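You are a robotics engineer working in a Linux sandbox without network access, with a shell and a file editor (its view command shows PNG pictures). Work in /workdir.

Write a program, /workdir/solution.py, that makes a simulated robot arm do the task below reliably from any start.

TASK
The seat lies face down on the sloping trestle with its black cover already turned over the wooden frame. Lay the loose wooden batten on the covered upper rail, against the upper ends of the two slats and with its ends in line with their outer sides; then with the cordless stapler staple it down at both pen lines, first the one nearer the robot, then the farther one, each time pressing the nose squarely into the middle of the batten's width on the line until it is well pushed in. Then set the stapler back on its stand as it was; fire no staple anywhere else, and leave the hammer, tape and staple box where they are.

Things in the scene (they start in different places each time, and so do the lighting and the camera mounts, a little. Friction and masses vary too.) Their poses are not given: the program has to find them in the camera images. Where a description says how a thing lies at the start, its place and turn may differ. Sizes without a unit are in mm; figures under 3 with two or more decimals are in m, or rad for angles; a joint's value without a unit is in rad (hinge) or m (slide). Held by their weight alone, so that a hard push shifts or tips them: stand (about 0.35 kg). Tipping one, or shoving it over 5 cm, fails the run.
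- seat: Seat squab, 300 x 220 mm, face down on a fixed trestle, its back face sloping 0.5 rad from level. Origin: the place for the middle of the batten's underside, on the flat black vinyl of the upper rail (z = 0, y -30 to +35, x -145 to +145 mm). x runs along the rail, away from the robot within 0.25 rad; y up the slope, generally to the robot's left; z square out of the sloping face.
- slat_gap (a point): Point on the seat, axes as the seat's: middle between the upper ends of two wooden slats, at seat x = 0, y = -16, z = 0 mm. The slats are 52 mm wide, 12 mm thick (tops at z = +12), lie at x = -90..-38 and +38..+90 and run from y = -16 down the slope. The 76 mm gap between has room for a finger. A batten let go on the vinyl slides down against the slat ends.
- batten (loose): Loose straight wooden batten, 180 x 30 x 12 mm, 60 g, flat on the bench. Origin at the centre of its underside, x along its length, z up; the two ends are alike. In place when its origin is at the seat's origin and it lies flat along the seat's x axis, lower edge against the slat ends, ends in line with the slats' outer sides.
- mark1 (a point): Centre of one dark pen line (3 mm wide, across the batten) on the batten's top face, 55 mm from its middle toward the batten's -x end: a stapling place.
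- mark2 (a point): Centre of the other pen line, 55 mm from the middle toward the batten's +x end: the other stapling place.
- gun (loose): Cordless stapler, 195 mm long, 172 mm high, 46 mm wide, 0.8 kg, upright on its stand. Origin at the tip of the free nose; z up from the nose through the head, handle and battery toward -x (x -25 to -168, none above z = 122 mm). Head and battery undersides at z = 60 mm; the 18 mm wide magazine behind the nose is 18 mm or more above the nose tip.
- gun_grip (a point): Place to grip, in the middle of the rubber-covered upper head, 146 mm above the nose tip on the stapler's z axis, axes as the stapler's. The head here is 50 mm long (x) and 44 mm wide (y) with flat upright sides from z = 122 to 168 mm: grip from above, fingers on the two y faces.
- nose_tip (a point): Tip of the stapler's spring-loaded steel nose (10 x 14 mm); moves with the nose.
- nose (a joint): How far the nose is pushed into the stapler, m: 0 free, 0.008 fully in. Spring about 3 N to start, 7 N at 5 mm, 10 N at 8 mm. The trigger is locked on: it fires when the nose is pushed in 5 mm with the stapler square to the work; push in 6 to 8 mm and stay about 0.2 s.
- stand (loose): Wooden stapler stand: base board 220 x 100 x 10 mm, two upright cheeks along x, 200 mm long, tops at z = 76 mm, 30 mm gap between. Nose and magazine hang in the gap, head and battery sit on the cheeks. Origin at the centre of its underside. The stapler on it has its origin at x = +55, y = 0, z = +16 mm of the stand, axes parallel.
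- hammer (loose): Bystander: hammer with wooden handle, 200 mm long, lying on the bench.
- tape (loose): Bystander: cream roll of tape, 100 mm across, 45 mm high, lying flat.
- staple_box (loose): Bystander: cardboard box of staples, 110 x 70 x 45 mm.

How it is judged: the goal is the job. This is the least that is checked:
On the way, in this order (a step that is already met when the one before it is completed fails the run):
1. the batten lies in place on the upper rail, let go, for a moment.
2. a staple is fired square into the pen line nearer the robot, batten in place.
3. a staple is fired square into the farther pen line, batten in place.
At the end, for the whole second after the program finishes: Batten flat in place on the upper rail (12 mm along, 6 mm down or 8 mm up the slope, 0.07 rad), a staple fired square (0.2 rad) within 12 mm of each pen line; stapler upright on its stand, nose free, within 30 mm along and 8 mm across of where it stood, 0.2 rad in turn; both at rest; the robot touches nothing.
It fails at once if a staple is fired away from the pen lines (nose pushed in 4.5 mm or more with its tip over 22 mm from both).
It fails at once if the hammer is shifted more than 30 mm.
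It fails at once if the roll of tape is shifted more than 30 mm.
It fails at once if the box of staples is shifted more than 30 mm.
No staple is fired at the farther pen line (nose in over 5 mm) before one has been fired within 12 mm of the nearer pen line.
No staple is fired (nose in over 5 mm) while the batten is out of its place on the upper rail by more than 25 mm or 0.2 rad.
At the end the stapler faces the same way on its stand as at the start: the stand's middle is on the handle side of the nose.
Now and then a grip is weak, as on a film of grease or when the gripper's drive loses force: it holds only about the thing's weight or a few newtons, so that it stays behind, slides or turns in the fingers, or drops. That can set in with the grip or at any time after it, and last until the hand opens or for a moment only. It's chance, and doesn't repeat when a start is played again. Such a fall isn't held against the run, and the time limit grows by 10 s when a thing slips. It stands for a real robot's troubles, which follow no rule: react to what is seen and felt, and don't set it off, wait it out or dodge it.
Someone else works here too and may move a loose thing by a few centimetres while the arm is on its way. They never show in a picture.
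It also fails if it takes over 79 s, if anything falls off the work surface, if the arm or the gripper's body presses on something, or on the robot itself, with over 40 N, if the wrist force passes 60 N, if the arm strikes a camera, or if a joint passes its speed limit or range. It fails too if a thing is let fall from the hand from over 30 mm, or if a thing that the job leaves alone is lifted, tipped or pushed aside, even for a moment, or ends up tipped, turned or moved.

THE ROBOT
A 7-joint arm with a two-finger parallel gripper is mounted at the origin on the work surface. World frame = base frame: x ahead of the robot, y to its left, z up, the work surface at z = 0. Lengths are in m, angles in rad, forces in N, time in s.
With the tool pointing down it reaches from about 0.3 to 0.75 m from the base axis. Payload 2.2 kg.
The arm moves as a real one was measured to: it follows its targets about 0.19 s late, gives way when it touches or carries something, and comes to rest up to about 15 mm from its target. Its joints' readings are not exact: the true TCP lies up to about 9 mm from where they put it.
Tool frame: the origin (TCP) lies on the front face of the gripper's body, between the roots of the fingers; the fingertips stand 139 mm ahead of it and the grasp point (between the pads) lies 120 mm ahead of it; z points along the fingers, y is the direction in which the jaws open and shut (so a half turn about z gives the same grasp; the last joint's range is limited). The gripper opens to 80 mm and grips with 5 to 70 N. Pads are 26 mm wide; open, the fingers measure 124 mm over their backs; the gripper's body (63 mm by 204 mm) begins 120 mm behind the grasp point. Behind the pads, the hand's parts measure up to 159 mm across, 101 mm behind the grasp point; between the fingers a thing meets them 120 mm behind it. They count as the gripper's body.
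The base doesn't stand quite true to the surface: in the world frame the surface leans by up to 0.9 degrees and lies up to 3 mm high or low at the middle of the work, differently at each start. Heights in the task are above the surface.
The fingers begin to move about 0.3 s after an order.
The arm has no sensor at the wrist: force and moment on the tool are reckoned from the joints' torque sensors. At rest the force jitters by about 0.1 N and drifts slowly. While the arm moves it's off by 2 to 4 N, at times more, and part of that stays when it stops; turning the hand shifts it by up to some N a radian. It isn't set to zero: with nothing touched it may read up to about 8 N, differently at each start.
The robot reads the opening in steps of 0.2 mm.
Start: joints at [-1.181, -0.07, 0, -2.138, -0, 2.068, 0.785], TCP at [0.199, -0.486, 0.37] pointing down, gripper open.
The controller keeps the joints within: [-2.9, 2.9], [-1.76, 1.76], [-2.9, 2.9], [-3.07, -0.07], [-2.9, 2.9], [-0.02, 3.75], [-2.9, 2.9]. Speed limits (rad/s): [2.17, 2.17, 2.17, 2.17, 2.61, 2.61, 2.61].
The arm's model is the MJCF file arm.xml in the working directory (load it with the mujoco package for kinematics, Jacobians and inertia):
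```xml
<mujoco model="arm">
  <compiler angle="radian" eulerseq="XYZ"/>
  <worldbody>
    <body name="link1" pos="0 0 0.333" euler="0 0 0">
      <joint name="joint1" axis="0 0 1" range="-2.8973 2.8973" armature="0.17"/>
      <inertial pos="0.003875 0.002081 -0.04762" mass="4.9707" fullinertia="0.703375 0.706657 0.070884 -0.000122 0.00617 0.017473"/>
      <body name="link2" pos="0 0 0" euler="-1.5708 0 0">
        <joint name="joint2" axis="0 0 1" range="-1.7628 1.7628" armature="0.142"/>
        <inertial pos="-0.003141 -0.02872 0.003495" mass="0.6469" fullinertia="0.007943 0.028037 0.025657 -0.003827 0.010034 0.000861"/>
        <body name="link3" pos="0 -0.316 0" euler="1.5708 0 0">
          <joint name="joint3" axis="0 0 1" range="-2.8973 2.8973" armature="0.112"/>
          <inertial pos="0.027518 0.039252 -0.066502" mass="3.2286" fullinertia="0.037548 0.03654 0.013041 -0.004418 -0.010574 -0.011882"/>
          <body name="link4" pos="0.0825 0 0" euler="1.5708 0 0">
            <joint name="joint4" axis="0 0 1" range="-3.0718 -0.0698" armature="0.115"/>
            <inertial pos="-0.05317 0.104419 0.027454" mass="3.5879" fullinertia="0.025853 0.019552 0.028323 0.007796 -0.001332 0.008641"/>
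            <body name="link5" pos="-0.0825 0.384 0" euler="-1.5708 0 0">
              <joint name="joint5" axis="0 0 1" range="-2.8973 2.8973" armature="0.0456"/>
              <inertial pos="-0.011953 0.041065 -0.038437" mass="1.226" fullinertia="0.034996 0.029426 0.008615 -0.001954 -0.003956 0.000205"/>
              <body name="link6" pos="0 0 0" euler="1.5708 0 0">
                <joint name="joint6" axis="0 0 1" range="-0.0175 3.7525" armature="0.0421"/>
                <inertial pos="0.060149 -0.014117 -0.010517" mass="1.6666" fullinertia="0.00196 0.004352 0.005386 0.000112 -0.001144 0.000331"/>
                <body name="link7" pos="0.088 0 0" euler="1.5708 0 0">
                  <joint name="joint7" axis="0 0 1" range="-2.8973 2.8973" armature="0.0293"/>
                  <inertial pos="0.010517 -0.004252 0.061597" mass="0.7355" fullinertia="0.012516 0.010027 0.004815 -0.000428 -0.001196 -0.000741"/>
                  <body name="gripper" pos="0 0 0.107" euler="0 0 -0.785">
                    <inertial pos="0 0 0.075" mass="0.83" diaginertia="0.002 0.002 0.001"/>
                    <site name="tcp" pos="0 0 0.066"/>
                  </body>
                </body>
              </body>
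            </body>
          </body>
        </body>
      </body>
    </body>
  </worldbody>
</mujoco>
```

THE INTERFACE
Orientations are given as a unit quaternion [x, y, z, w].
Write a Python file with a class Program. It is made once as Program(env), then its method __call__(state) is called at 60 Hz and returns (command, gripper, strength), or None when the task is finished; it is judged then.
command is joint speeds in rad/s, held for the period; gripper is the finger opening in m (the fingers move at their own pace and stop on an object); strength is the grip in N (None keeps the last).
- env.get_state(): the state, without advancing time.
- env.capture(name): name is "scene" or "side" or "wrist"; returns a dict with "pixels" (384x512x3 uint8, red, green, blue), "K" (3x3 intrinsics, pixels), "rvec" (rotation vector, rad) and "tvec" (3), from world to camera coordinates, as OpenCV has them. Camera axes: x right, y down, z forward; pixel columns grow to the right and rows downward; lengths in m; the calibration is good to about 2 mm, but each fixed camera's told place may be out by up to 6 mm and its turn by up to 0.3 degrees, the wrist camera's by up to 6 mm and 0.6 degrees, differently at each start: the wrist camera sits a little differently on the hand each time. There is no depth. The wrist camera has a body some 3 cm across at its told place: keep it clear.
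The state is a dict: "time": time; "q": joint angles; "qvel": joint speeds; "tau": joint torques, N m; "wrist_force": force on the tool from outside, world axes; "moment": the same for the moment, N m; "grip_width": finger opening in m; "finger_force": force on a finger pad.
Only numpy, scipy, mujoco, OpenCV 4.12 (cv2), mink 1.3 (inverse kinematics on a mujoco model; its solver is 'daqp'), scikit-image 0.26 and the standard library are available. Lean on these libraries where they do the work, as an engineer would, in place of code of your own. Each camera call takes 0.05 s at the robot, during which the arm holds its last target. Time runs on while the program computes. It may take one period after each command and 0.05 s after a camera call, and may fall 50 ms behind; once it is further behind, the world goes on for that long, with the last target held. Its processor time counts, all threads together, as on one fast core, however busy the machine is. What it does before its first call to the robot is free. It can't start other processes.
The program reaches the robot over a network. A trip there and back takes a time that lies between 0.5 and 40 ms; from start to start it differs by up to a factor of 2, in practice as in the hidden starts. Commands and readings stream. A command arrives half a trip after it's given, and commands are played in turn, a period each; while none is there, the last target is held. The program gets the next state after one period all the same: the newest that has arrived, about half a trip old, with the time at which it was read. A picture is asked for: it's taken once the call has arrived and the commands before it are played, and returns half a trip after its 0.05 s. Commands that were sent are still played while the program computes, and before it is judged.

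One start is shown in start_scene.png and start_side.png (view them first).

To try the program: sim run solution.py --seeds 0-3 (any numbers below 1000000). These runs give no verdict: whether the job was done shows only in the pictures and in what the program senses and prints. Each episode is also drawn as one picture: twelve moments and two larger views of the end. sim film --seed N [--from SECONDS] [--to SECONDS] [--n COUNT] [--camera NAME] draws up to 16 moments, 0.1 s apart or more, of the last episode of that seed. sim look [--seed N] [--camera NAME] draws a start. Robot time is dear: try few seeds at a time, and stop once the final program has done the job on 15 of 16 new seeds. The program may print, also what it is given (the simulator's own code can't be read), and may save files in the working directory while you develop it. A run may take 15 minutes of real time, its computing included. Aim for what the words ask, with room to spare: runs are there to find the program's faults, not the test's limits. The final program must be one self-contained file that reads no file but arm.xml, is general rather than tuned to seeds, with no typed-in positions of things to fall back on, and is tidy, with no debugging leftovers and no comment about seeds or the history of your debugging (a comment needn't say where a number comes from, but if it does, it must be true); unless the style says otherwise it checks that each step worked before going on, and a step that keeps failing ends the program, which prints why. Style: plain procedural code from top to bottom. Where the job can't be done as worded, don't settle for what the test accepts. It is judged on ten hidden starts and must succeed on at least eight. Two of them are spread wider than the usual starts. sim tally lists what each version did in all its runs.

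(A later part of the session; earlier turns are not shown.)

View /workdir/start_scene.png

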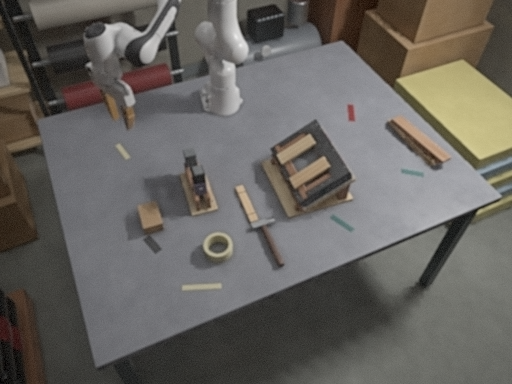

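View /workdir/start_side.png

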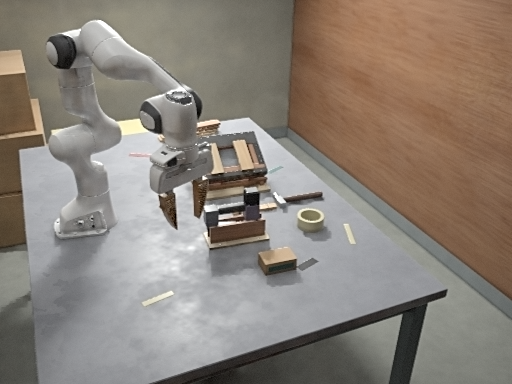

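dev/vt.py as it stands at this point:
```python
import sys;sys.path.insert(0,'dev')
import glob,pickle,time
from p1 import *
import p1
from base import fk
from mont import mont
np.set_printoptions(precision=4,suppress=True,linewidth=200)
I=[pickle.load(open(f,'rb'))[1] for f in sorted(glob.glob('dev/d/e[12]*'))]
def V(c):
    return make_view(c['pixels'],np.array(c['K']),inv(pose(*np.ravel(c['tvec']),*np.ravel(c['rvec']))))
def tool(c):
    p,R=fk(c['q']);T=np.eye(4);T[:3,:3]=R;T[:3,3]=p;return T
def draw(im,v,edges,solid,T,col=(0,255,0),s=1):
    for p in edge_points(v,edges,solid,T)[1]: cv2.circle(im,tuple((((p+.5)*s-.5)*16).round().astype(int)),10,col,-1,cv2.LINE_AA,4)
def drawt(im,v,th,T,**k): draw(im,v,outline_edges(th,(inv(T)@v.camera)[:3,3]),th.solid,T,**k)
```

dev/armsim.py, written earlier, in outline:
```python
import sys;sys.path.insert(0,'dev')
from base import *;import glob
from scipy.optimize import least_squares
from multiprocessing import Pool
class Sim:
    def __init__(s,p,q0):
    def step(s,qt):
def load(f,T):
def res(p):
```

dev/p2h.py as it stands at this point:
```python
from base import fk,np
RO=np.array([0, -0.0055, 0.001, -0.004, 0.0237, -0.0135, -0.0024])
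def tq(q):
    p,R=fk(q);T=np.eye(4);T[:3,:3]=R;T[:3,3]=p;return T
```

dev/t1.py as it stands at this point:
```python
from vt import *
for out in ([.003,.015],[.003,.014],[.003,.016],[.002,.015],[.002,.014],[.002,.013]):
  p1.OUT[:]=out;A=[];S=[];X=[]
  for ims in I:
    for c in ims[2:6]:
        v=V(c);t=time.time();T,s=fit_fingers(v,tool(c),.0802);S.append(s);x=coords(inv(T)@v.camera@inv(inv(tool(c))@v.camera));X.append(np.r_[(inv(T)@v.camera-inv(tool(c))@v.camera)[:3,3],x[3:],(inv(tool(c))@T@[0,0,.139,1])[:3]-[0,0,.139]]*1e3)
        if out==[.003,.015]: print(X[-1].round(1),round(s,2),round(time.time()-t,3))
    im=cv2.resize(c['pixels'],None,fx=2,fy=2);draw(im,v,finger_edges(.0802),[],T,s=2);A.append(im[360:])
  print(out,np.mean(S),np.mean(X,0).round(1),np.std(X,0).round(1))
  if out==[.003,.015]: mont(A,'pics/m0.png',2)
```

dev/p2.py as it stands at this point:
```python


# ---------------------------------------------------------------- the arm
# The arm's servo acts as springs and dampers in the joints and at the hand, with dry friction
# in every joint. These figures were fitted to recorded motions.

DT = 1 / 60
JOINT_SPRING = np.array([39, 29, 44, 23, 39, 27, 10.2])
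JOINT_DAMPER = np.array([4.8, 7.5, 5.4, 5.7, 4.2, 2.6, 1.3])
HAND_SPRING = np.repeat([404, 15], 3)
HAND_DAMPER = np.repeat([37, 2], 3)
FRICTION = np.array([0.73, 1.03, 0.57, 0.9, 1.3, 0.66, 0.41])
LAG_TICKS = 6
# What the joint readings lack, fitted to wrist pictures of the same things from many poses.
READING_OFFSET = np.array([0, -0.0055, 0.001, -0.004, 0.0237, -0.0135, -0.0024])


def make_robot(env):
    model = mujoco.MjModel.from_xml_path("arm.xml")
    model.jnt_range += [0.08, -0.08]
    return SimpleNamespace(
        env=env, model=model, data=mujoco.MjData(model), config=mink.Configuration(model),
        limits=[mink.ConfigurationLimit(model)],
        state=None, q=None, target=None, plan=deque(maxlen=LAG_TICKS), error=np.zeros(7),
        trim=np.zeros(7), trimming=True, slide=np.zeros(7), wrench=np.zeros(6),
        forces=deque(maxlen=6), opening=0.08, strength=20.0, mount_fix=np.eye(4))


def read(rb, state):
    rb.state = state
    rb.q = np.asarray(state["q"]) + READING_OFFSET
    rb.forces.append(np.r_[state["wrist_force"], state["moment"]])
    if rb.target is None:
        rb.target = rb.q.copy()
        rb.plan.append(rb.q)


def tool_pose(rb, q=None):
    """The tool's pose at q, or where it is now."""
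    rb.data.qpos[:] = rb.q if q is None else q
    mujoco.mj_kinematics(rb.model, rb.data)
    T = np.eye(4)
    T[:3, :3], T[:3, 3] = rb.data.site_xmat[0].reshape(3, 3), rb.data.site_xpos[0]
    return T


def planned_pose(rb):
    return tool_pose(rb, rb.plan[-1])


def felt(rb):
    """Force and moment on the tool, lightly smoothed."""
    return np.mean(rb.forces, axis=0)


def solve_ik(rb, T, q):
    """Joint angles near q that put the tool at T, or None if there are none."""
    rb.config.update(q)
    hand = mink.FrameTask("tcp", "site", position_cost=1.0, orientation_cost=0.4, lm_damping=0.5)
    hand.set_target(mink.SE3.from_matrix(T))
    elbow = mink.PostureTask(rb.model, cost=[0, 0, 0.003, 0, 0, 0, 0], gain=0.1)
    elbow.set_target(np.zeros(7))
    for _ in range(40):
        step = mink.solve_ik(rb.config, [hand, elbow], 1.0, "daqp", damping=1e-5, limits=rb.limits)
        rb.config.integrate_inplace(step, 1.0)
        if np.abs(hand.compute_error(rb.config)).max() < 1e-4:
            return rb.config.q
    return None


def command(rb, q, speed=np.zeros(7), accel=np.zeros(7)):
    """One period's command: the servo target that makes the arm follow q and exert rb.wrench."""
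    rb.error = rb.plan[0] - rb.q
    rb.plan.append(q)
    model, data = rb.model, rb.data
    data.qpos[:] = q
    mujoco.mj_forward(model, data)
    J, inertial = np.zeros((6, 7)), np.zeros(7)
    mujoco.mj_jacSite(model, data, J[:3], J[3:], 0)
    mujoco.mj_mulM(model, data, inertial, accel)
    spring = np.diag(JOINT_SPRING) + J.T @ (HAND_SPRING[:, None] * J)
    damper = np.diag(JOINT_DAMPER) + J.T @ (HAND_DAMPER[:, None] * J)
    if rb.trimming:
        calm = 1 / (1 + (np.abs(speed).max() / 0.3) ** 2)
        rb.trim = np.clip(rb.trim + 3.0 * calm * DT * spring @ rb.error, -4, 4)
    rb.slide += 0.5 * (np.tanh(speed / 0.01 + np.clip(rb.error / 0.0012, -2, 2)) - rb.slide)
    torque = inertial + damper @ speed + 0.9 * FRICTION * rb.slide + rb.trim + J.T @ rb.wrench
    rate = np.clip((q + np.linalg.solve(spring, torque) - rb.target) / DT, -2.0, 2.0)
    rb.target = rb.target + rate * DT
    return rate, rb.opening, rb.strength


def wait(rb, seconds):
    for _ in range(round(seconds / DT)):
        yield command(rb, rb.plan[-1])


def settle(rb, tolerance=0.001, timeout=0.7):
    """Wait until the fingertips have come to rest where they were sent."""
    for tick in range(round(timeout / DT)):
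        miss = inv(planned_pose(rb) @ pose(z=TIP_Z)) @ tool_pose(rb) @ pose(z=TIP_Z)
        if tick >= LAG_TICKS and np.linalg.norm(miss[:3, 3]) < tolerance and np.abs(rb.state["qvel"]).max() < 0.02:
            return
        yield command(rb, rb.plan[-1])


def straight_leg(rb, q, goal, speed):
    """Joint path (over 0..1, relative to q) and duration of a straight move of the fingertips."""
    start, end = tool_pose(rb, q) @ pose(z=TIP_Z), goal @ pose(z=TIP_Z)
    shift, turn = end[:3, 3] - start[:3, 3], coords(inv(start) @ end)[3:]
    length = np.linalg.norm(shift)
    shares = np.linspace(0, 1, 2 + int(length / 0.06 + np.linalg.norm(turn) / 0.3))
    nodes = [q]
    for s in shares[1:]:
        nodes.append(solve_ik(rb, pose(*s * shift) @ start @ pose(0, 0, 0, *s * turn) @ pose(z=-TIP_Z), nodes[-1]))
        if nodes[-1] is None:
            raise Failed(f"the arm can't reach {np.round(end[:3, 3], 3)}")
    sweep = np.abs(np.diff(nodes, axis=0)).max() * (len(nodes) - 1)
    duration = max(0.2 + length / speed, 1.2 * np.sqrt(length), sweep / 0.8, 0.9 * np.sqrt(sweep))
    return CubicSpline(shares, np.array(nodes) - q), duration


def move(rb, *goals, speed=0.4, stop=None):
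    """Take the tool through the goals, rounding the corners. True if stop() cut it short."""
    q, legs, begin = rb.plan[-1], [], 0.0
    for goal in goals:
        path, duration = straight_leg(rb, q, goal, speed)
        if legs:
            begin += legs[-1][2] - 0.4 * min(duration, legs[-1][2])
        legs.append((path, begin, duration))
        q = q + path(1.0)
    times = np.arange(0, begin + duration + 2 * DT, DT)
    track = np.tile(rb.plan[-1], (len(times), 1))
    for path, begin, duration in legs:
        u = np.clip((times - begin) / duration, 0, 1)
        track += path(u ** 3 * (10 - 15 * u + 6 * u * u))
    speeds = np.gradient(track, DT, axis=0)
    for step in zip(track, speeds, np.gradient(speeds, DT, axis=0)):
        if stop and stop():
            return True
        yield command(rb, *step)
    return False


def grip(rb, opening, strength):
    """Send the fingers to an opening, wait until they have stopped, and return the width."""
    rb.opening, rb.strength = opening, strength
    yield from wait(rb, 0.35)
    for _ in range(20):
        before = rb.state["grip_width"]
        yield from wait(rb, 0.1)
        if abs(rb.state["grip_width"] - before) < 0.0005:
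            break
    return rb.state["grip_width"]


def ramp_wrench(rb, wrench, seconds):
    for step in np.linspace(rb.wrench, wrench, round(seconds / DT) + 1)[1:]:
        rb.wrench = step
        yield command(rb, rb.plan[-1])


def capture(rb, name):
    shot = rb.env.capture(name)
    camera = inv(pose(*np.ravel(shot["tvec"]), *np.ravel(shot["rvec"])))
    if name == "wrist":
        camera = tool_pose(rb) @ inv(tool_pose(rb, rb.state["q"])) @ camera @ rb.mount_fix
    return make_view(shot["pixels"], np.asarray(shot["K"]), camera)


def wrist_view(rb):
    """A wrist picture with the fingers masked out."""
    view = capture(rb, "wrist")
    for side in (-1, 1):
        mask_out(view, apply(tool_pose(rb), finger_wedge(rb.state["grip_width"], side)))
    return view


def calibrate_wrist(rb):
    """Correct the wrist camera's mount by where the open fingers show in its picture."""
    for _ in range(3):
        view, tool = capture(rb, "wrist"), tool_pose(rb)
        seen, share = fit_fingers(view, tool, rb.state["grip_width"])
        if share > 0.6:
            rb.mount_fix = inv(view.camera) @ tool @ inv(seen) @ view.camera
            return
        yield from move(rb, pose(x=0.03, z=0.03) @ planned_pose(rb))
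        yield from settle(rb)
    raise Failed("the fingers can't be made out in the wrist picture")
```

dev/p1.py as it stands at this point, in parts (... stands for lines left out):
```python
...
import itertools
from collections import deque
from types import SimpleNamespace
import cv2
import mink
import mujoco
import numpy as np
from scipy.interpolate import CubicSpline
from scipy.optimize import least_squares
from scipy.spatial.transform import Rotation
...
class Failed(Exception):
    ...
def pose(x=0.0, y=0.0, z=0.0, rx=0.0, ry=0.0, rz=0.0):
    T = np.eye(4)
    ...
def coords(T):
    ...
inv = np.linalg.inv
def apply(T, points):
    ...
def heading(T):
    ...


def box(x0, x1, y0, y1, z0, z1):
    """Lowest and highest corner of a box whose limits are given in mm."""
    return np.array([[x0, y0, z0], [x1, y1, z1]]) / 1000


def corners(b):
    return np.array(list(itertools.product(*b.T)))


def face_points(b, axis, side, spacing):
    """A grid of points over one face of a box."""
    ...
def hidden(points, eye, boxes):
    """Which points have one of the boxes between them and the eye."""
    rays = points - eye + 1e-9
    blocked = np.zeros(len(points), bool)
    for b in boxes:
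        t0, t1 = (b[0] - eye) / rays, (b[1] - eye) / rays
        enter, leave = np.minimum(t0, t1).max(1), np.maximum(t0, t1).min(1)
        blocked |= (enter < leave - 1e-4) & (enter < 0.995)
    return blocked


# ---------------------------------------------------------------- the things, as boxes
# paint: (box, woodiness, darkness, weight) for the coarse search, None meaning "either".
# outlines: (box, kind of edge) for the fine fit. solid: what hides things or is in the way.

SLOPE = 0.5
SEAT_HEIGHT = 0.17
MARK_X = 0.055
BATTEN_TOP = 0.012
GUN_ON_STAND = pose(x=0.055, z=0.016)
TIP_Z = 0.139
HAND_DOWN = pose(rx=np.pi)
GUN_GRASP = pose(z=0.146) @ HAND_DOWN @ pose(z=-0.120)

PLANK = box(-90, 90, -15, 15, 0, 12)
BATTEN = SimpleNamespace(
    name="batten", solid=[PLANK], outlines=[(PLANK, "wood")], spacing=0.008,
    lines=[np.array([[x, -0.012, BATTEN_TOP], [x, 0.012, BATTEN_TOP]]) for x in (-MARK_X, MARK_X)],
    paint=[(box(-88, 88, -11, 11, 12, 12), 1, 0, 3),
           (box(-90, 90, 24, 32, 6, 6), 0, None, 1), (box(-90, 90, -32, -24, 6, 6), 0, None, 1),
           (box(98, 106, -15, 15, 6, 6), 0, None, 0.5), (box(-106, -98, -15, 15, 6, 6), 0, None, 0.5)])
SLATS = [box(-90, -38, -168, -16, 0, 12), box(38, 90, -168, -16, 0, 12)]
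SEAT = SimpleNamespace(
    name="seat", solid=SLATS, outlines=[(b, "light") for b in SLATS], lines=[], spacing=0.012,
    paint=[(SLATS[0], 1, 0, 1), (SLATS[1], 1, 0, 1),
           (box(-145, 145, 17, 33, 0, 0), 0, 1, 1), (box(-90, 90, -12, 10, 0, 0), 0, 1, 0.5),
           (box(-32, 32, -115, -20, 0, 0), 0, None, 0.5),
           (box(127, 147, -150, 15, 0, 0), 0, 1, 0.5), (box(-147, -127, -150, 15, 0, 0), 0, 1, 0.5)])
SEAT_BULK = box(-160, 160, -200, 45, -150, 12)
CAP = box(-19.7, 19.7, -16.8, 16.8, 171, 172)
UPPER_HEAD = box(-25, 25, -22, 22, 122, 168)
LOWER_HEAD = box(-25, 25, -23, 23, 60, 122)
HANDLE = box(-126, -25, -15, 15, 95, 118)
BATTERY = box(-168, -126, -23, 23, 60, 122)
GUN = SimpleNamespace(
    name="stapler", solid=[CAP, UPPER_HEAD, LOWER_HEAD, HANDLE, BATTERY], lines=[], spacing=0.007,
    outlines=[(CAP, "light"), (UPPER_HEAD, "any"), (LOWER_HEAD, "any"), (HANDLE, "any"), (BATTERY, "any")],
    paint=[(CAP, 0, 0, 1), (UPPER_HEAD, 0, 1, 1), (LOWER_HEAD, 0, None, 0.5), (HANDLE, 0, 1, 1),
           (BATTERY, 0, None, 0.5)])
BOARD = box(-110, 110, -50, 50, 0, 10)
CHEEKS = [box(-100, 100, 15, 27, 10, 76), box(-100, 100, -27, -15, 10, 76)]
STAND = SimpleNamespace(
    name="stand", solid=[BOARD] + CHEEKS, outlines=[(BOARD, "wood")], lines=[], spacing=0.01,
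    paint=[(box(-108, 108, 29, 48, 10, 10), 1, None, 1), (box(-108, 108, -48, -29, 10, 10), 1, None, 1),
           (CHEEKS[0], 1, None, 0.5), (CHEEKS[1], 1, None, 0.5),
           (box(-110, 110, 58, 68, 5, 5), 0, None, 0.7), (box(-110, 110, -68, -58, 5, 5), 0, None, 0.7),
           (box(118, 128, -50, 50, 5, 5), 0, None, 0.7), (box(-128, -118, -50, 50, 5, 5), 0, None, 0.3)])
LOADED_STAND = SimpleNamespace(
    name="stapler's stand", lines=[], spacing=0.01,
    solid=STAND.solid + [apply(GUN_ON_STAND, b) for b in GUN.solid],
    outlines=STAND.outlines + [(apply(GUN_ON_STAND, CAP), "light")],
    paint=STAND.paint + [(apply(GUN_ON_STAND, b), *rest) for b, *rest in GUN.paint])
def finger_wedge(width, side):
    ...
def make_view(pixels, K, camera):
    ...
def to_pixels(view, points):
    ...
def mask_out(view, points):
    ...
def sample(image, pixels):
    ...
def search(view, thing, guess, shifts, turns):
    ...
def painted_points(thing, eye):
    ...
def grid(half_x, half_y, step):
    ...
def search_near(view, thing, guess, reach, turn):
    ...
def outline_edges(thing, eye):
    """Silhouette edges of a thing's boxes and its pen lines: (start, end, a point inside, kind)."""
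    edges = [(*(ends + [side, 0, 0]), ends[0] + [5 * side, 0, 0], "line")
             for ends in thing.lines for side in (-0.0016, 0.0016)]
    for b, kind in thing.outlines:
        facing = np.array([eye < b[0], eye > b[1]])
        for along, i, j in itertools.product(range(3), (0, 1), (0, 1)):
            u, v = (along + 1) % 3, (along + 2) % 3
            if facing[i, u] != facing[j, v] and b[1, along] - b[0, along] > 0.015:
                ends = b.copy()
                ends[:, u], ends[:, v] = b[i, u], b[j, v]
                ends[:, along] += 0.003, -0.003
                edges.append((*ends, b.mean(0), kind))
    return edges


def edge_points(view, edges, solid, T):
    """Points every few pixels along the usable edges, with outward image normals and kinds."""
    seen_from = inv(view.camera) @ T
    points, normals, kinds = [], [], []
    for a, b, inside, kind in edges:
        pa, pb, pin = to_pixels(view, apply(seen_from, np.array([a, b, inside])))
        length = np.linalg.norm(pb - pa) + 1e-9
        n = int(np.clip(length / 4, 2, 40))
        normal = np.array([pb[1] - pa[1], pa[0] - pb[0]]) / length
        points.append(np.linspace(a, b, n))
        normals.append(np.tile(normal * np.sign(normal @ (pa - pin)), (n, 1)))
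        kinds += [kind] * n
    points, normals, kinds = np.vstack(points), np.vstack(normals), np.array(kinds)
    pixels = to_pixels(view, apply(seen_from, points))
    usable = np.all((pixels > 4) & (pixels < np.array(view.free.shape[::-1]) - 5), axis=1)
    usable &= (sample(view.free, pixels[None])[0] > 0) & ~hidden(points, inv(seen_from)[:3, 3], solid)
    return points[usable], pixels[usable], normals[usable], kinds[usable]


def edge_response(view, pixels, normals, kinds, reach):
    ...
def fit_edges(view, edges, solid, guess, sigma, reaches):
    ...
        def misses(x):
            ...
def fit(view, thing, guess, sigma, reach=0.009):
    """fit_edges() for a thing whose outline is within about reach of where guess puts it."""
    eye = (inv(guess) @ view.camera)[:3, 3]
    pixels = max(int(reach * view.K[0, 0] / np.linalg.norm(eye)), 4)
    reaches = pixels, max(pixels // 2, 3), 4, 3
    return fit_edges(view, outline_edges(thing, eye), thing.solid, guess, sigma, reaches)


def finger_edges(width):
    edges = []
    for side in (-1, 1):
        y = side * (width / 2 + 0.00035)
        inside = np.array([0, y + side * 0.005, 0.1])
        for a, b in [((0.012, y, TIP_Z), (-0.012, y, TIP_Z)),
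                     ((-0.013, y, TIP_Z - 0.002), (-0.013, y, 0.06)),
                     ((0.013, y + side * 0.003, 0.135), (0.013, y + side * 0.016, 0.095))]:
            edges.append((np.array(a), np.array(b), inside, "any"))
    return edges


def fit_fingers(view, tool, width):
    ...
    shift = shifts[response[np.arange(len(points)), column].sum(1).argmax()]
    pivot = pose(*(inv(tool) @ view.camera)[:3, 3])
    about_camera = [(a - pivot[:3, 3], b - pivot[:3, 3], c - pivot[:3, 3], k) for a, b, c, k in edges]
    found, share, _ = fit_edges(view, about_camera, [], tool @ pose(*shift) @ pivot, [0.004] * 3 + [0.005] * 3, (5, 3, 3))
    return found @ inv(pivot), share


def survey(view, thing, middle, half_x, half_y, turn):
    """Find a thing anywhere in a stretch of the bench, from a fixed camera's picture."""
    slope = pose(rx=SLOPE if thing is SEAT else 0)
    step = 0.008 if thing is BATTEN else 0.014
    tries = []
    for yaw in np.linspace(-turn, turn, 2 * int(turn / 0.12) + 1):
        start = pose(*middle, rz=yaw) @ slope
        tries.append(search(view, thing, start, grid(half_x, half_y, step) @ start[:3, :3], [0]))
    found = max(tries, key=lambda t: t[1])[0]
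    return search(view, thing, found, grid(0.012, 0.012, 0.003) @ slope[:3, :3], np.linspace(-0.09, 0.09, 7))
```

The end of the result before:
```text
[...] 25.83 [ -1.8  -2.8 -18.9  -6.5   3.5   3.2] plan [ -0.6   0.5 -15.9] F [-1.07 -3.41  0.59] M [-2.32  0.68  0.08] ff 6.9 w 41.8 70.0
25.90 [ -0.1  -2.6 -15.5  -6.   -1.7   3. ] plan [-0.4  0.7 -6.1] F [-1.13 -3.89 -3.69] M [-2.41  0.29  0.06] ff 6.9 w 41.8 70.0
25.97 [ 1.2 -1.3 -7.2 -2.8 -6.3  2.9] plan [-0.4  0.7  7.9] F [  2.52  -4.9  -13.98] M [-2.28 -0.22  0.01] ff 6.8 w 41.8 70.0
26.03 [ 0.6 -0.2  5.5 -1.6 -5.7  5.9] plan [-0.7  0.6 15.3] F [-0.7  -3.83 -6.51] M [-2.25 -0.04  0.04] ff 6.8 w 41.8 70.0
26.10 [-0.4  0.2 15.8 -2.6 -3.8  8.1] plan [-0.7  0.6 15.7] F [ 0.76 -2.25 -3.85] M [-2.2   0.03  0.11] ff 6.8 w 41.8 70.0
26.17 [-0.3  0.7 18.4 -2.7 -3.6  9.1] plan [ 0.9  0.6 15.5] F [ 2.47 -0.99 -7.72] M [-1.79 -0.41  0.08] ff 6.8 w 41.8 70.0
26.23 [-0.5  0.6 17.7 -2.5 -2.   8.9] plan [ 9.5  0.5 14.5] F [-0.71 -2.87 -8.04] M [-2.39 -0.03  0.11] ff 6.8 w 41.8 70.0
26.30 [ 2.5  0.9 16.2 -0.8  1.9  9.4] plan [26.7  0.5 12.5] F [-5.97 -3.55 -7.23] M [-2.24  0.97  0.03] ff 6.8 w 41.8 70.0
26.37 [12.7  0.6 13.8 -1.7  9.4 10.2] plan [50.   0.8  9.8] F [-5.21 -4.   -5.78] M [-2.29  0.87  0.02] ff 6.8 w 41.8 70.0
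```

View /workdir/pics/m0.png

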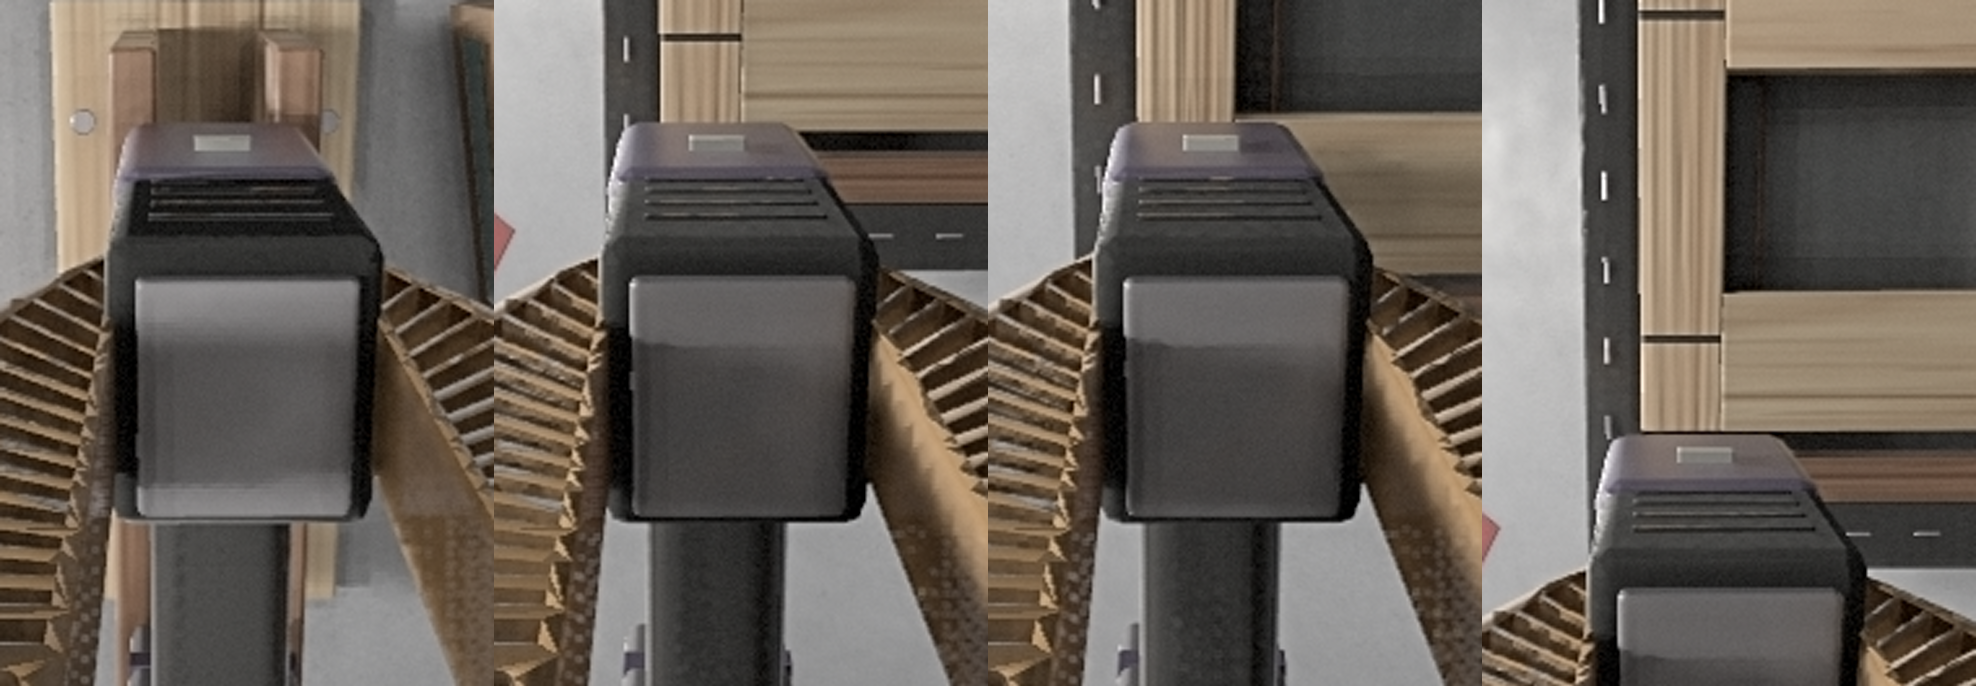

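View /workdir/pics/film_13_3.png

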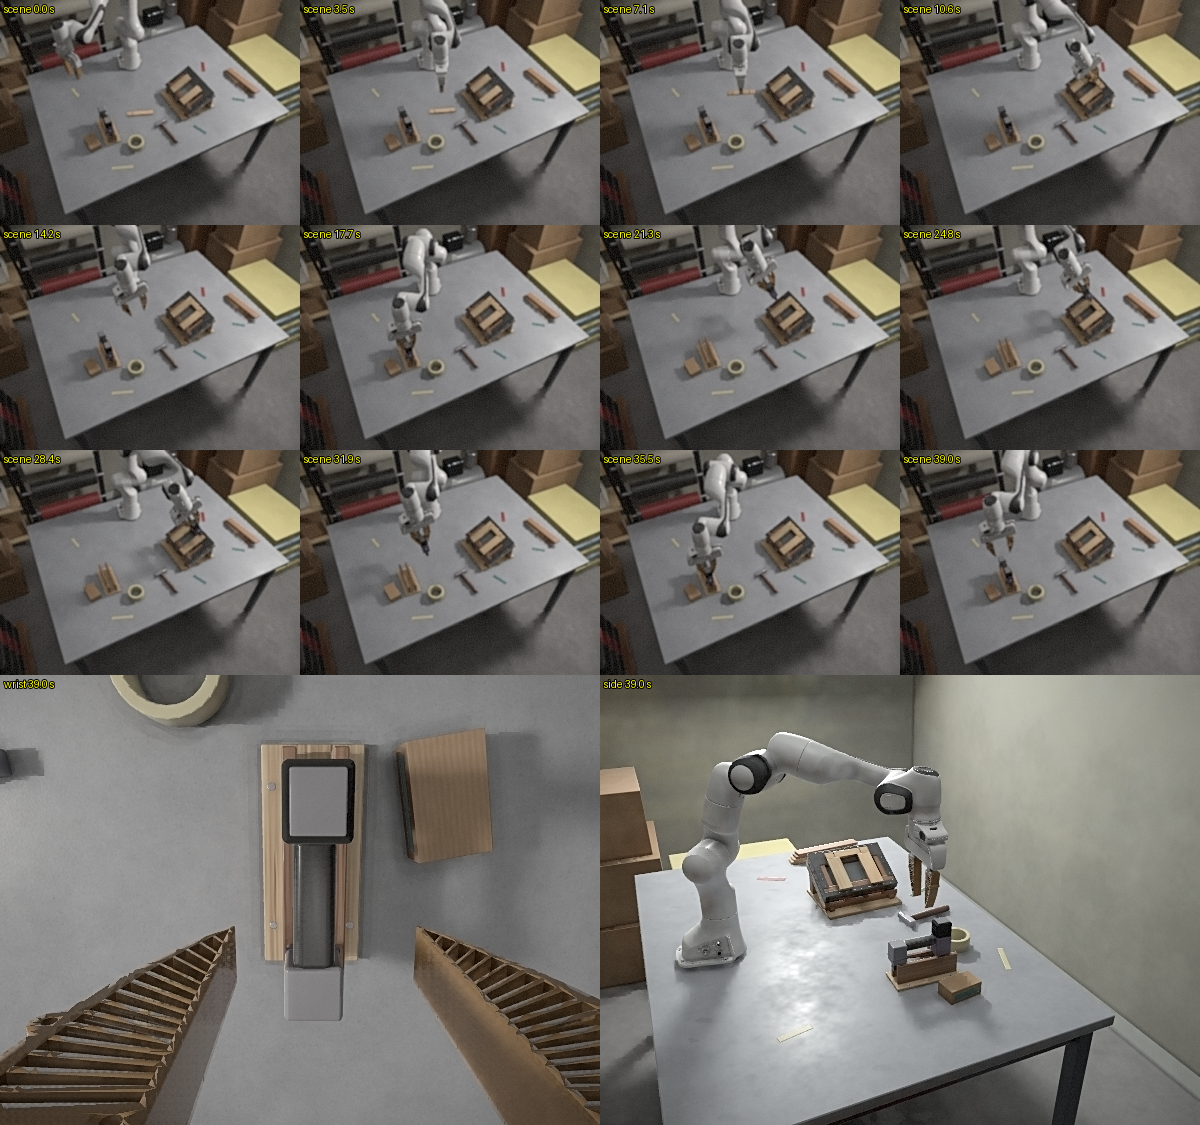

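```bash
cd /workdir; cat > dev/t4.py <<'E'
from vt import *
L,S,N=pickle.load(open(sorted(glob.glob('dev/d/r_*'))[-1],'rb'))
k,name,cam,g,r,fr=[n for n in N if n[0]==10][0]
E=inv(r[0]@GUN_ON_STAND)@cam;K=S[10]['K'];print(E[:3,3])
cv2.imwrite('pics/m0.png',cv2.resize(S[10]['pixels'][150:240,225:345,::-1],None,fx=10,fy=10,interpolation=cv2.INTER_CUBIC))
for u in [(194,135),(251,151),(140,123),(295,123),(120,178),(330,178)]:
    d=E[:3,:3]@np.linalg.solve(K,[(u[0]+.5)/2.6-.5+190,(u[1]+.5)/2.6-.5+120,1]);print(u,(E[:3,3]+d*(.025-E[0,3])/d[0])*1e3)
E
python dev/t4.py
cat > dev/tune.py <<'E'
import sys;sys.path.insert(0,'dev')
from armsim import Sim,np,Pool
import itertools
src=open('dev/p1.py').read()+open('dev/p2.py').read()
src=src.replace("3.0 * calm * DT * spring @ rb.error","PP[0] * calm * DT * spring @ (rb.error-np.clip(rb.error,-PP[4],PP[4]))").replace("rb.error / 0.0012","rb.error / PP[1]").replace("0.9 * FRICTION * rb.slide","PP[2] * FRICTION * rb.slide+PP[3]*calm*spring@rb.error")
def run(PP):
    G={'PP':PP};exec(src,G);g=type('g',(),G);out=[]
    for fs,dl in((1,38),(1.25,44),(.9,34)):
        p=np.load('dev/p.npy');p[14:21]*=fs;rb=G['make_robot'](None);pose=G['pose'];HD=G['HAND_DOWN']
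        q0=G['solve_ik'](rb,pose(.5,-.3,.3)@HD,np.array([-.5,0,0,-2.1,0,2.1,.3]));s=Sim(p,q0);s.ext=np.array([0,0,-1.5*(fs>1)]);G['READING_OFFSET']*=0;E=[];TS=[];n=[0]
        def err(): return np.linalg.norm((G['tool_pose'](rb,rb.plan[0])@pose(z=.2)-G['tool_pose'](rb)@pose(z=.2))[:3,3])
        def job():
            yield from G['wait'](rb,1.5)
            for T in (pose(.5,.2,.42,rx=.5)@HD,pose(.6,.2,.42,rx=.5)@HD,pose(.5,-.1,.2,rz=1)@HD,pose(.5,-.3,.35)@HD,pose(.56,-.3,.33)@HD):
                yield from G['move'](rb,T);n0=n[0];yield from G['settle'](rb);TS.append(n[0]-n0);e0=err();es=[]
                for c in G['move'](rb,T@pose(z=.02),speed=.02): es.append(err());yield c
                E.append((e0,np.mean(es[len(es)//2:]),max(es)))
        J=job();hist=[q0]*60;qt=q0.copy()
        while 1:
            G['read'](rb,dict(q=s.d.qpos.copy(),qvel=s.d.qvel.copy(),wrist_force=np.zeros(3),moment=np.zeros(3)));c=next(J,None);n[0]+=1
            if c is None:break
            for i in range(8): qt=qt+c[0]/480;hist.append(qt);s.step(hist[-dl])
        out.append(np.r_[np.mean(E,0)*1e3,np.mean(TS)/60])
    return PP,np.mean(out,0).round(2),np.max(out,0).round(2)
R=Pool(4).map(run,list(itertools.product((1.5,3,5),(.0006,.0012,.0025),(.9,1.05),(0,.5,1),(0,))))
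for r in sorted(R,key=lambda r:r[1][:3].sum())[:12]+[r for r in R if r[0]==(3,.0012,.9,0,0)]:print(r)
E
time python dev/tune.py
```

View /workdir/pics/m0.png

```text
[0.0668 0.0122 0.3116]
(194, 135) [25.      5.4139 77.2041]
(251, 151) [25.     -6.7828 97.8272]
(140, 123) [25.     19.0994 59.0052]
(295, 123) [ 25.     -21.5726  59.842 ]
(120, 178) [ 25.      21.3291 124.9897]
(330, 178) [ 25.     -19.9218 125.6811]
((3, 0.0012, 0.9, 1, 0), array([0.88, 0.82, 1.6 , 0.38]), array([0.89, 0.98, 2.17, 0.41]))
((1.5, 0.0012, 0.9, 1, 0), array([1.09, 0.83, 1.56, 0.42]), array([1.13, 1.07, 2.25, 0.43]))
((1.5, 0.0025, 1.05, 1, 0), array([1.15, 0.77, 1.63, 0.49]), array([1.48, 0.95, 2.11, 0.58]))
((3, 0.0012, 1.05, 1, 0), array([0.99, 0.88, 1.68, 0.46]), array([1.02, 1.  , 1.96, 0.47]))
((3, 0.0006, 0.9, 1, 0), array([0.89, 0.95, 1.76, 0.38]), array([0.9 , 1.08, 2.07, 0.42]))
((5, 0.0012, 0.9, 1, 0), array([1.  , 0.97, 1.63, 0.47]), array([1.25, 1.14, 1.97, 0.58]))
((1.5, 0.0012, 1.05, 1, 0), array([1.04, 0.84, 1.73, 0.41]), array([1.26, 0.92, 1.93, 0.48]))
((3, 0.0025, 1.05, 1, 0), array([1.04, 0.82, 1.76, 0.52]), array([1.1 , 1.11, 2.48, 0.55]))
((3, 0.0025, 0.9, 1, 0), array([1.13, 0.82, 1.76, 0.43]), array([1.26, 1.02, 2.38, 0.48]))
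((1.5, 0.0006, 0.9, 1, 0), array([1.03, 0.95, 1.78, 0.43]), array([1.14, 1.15, 2.47, 0.47]))
((1.5, 0.0025, 0.9, 1, 0), array([1.25, 0.84, 1.69, 0.46]), array([1.34, 1.12, 2.14, 0.47]))
((3, 0.0006, 1.05, 0.5, 0), array([1.04, 0.95, 1.79, 0.51]), array([1.17, 1.33, 2.5 , 0.55]))
((3, 0.0012, 0.9, 0, 0), array([1.23, 1.3 , 2.31, 0.5 ]), array([1.5 , 1.66, 3.2 , 0.59]))

real	0m23.754s
user	1m30.374s
sys	0m0.282s
```

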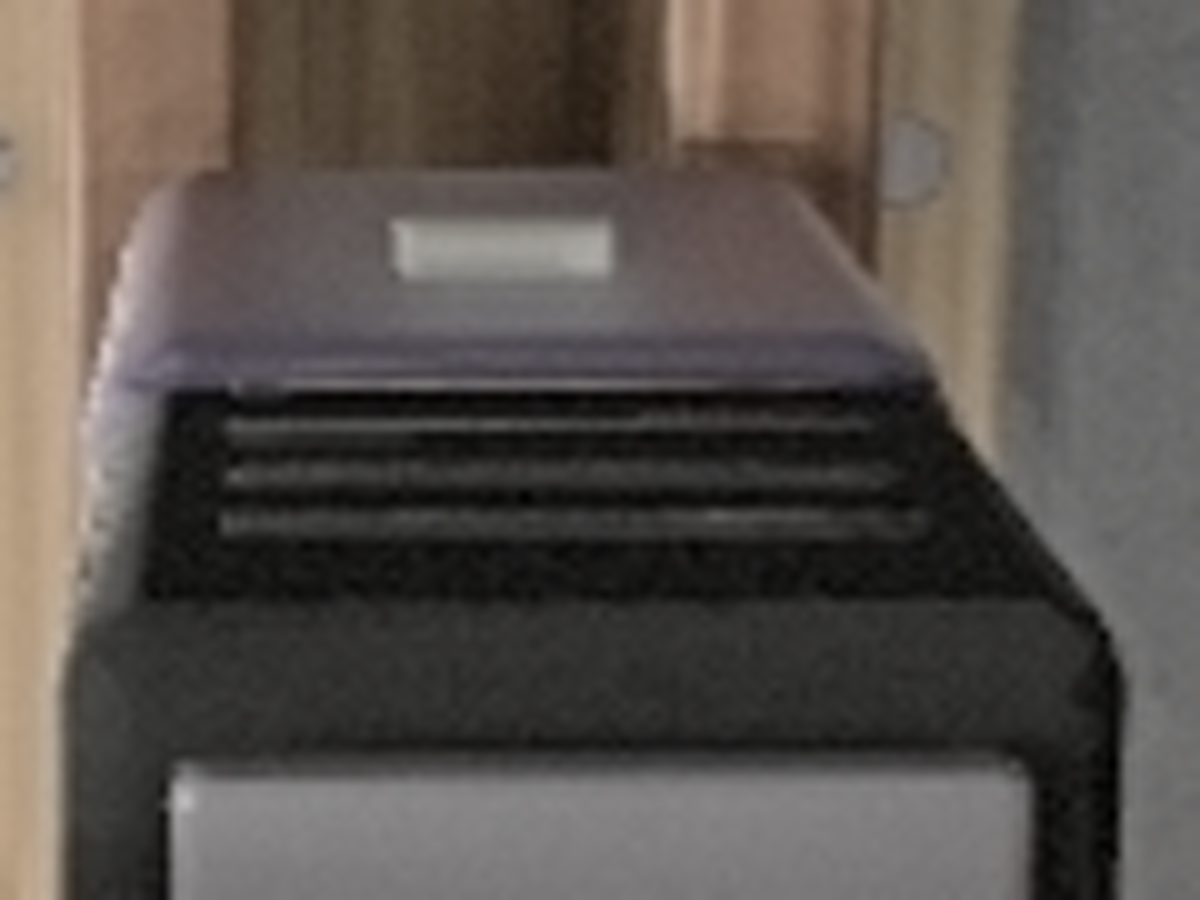

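```bash
cd /workdir; python - <<'E'
s=open('dev/p1.py').read()
s=s.replace('''    lines=[np.array([[x, -0.012, BATTEN_TOP], [x, 0.012, BATTEN_TOP]]) for x in (-MARK_X, MARK_X)],
''','''    edges=[edge((x + s, -12, 12), (x + s, 12, 12), (x + 5 * s, 0, 12), "line")
           for x in (-55, 55) for s in (-1.6, 1.6)],
''').replace("lines=[]","edges=[]")
s=s.replace('''def corners(b):''','''def edge(start, end, inside, kind):
    """An edge given in mm, a point on its inner side, and how that side differs in a picture."""
    return *(np.array([start, end, inside]) / 1000), kind


def corners(b):''')
s=s.replace('''[(*(ends + [side, 0, 0]), ends[0] + [5 * side, 0, 0], "line")
             for ends in thing.lines for side in (-0.0016, 0.0016)]''','list(thing.edges)')
s=s.replace('''HANDLE, BATTERY], edges=[], spacing=0.007,
    outlines=[(CAP, "light"), (UPPER_HEAD, "any"), (LOWER_HEAD, "any"), (HANDLE, "any"), (BATTERY, "any")],
''','''HANDLE, BATTERY], spacing=0.007,
    outlines=[(CAP, "light")],
    edges=[edge((25.1, -17, 60), (25.1, 17, 60), (25, 0, 90), "any"),
           edge((25.1, -5, 77), (25.1, 5, 77), (25, 0, 88), "light"),
           edge((25.1, -5, 97), (25.1, 5, 97), (25, 0, 88), "light"),
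           edge((-30, -15.1, 112), (-120, -15.1, 112), (-80, 0, 112), "any"),
           edge((-30, 15.1, 112), (-120, 15.1, 112), (-80, 0, 112), "any")],
''')
s=s.replace("Silhouette edges of a thing's boxes and its pen lines: (start, end, a point inside, kind).","A thing's own edges and the silhouette edges of its boxes.")
s=s.replace("n = int(np.clip(length / 4, 2, 40))","n = int(np.clip(length / 3, 2, 40))")
i=s.index("def finger_edges");j=s.index("def survey")
s=s[:i]+'''def slide_edges(view, edges, solid, guesses, shifts):
    """The pose, among the guesses shifted in their own frames, whose edges best meet the picture's."""
    light = cv2.GaussianBlur(view.rgb.mean(2), (0, 0), 1.5)
    warm = cv2.GaussianBlur(2 * (view.rgb[..., 0] - view.rgb[..., 2]), (0, 0), 1.5)
    slopes = cv2.merge([cv2.Sobel(m, -1, *d, scale=0.25) for m in (light, warm) for d in ((1, 0), (0, 1))])
    best = -np.inf, guesses[0]
    for guess in guesses:
        points, _, normals, kinds = edge_points(view, edges, solid, guess)
        if len(points) < 15:
            continue
        found = sample(slopes, to_pixels(view, apply(inv(view.camera) @ guess, points + shifts[:, None])))
        fall, warm_fall = (-(found[..., i] * normals[:, 0] + found[..., i + 1] * normals[:, 1]) for i in (0, 2))
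        scores = np.clip(np.where(kinds == "any", np.hypot(fall, warm_fall), fall), 0, 12).mean(1)
        if scores.max() > best[0]:
            best = scores.max(), guess @ pose(*shifts[scores.argmax()])
    return best[1]


def finger_edges(width):
    edges = []
    for side in (-1, 1):
        y = side * (500 * width + 0.35)
        inside = (0, y + 5 * side, 100)
        edges += [edge((12, y, 139), (-12, y, 139), inside, "any"),
                  edge((-13, y, 137), (-13, y, 60), inside, "any"),
                  edge((13, y + 3 * side, 135), (13, y + 16 * side, 95), inside, "any")]
    return edges


def fit_fingers(view, tool, width):
    """Where the hand appears to be in a wrist picture, and the share of its edges found."""
    eye = (inv(tool) @ view.camera)[:3, 3]
    edges = [(a - eye, b - eye, inside - eye, kind) for a, b, inside, kind in finger_edges(width)]
    shifts = np.array(list(itertools.product(np.linspace(-0.009, 0.009, 13), repeat=3)))
    rough = slide_edges(view, edges, [], [tool @ pose(*eye)], shifts)
    found, share, _ = fit_edges(view, edges, [], rough, [0.004] * 3 + [0.005] * 3, (5, 3, 3))
    return found @ pose(*-eye), share


'''+s[j:]
open('dev/p1.py','w').write(s)
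s=open('dev/p2.py').read()
i=s.index("    if rb.trimming:");j=s.index("    rate = np.clip")
s=s[:i]+'''    error = urge = rb.error
    if rb.pressing is not None:
        inward = np.linalg.pinv(J)[:, :3] @ rb.pressing
        error = error - inward * (rb.pressing @ J[:3] @ error)
        urge = error + 0.002 * inward
    pull = spring @ error / (1 + (np.abs(speed).max() / 0.3) ** 2)
    rb.trim = np.clip(rb.trim + 3.0 * DT * pull, -4, 4)
    rb.slide += 0.5 * (np.tanh(speed / 0.01 + np.clip(urge / 0.0012, -2, 2)) - rb.slide)
    torque = inertial + damper @ speed + 0.9 * FRICTION * rb.slide + 0.8 * pull + rb.trim + J.T @ rb.wrench
'''+s[j:]
s=s.replace("trimming=True","pressing=None")
s=s.replace('''follow q and exert rb.wrench."""''','''follow q and exert rb.wrench.

    Errors aren't corrected along the direction rb.pressing, so that the arm gives way there.
    """''')
open('dev/p2.py','w').write(s)
E
cat > dev/t5.py <<'E'
from vt import *
for ims in I:
    for c in ims[2:4]:
        v=V(c);t=time.time();T,s=fit_fingers(v,tool(c),.0804 if c is ims[2] else .08);print(((inv(T)@v.camera-inv(tool(c))@v.camera)[:3,3]*1e3).round(1),round(s,2),round(time.time()-t,3),end=' ')
    print()
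from p2h import *
L,S,N=pickle.load(open(sorted(glob.glob('dev/d/r_*'))[-1],'rb'))
cam=[n for n in N if n[0]==10][0][2];mount=inv(tq(S[10]['q']+RO))@cam;A=[]
for i in (10,11,12,14,16,17,19,20,22,23,24):
    v=V(S[i]);v.camera=mount;T,sh,_=fit(v,GUN,inv(GUN_GRASP),[.02,.001,.01,.004,.15,.004],.004)
    t=time.time();G=[inv(GUN_GRASP)@pose(z=.146,ry=a)@pose(z=-.146) for a in np.arange(-1,.31,.05)]
    T2=slide_edges(v,outline_edges(GUN,np.array([0,.011,.3])),GUN.solid,G,np.array(list(itertools.product(np.arange(-.02,.0201,.002),[0],np.arange(-.045,.02,.003)))))
    print(i,(coords(GUN_GRASP@T)*1e3).round(1),round(sh,2),(coords(GUN_GRASP@T2)*1e3).round(1),round(time.time()-t,2))
    im=cv2.resize(S[i]['pixels'],None,fx=2,fy=2);drawt(im,v,GUN,T,s=2);A.append(im[280:,400:720])
mont(A,'pics/m0.png',6)
E
python dev/t5.py
```

View /workdir/pics/m0.png

```text
[1.7 3.3 0.7] 0.91 0.071 [1.8 4.  0. ] 0.9 0.047 
[ 4.  -1.1 -1.4] 0.86 0.04 [ 3.8 -1.  -1.5] 0.81 0.04 
[-0.9 -1.2  1.8] 0.86 0.044 [-1.  -1.2  1.7] 0.81 0.044 
[-0.1 -2.8  4. ] 0.84 0.038 [ 1.3 -2.3  3.3] 0.79 0.041 
[-2.1 -0.9 -5.4] 0.86 0.042 [-2.2 -1.1 -5.5] 0.84 0.038 
[-3.9 -1.4 -3.6] 0.89 0.04 [-4.5 -1.8 -3.6] 0.87 0.037 
[0.5 1.4 0.9] 0.71 0.04 [-0.4  0.9  0.8] 0.87 0.039 
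[1.1 2.  1. ] 0.86 0.042 [ 2.3  2.5 -0.6] 0.86 0.045 
10 [ 1.2  1.   0.8  2.9 -2.4 -5.5] 0.99 [-0.  0.  0.  0.  0.  0.] 0.14
11 [ 0.9  1.   0.5  2.9 -3.8 -5.8] 1.0 [-0.  0.  0.  0.  0.  0.] 0.14
12 [ 1.1  0.8  0.4  1.7 -4.7 -4.1] 1.0 [-0.  0.  0.  0.  0.  0.] 0.13
14 [ 0.9  0.3  1.9 -0.7  2.7  0.8] 0.97 [2. 0. 3. 0. 0. 0.] 0.14
16 [ 0.7  0.2  1.7 -1.2  2.6  1.4] 0.99 [-0.  0.  0.  0.  0.  0.] 0.14
17 [ 1.   0.2  1.6 -1.  -0.3  1.3] 0.96 [-0.  0.  0.  0.  0.  0.] 0.15
19 [ 1.   0.9  0.9  3.2 -3.1 -5.2] 1.0 [-0.  0.  0.  0.  0.  0.] 0.14
20 [ 1.3  0.9  1.   3.2 -4.7 -5.6] 1.0 [-0.  0.  0.  0.  0.  0.] 0.13
22 [ 3.   0.3  2.4 -0.8 -8.7  0.8] 0.91 [2. 0. 3. 0. 0. 0.] 0.15
23 [ 1.   0.5  0.3  0.  -4.5 -1.1] 0.96 [-0.  0.  0.  0.  0.  0.] 0.15
24 [ 1.1  0.5  0.2  0.1 -5.2 -1.5] 0.96 [-0.  0.  0.  0.  0.  0.] 0.16
```

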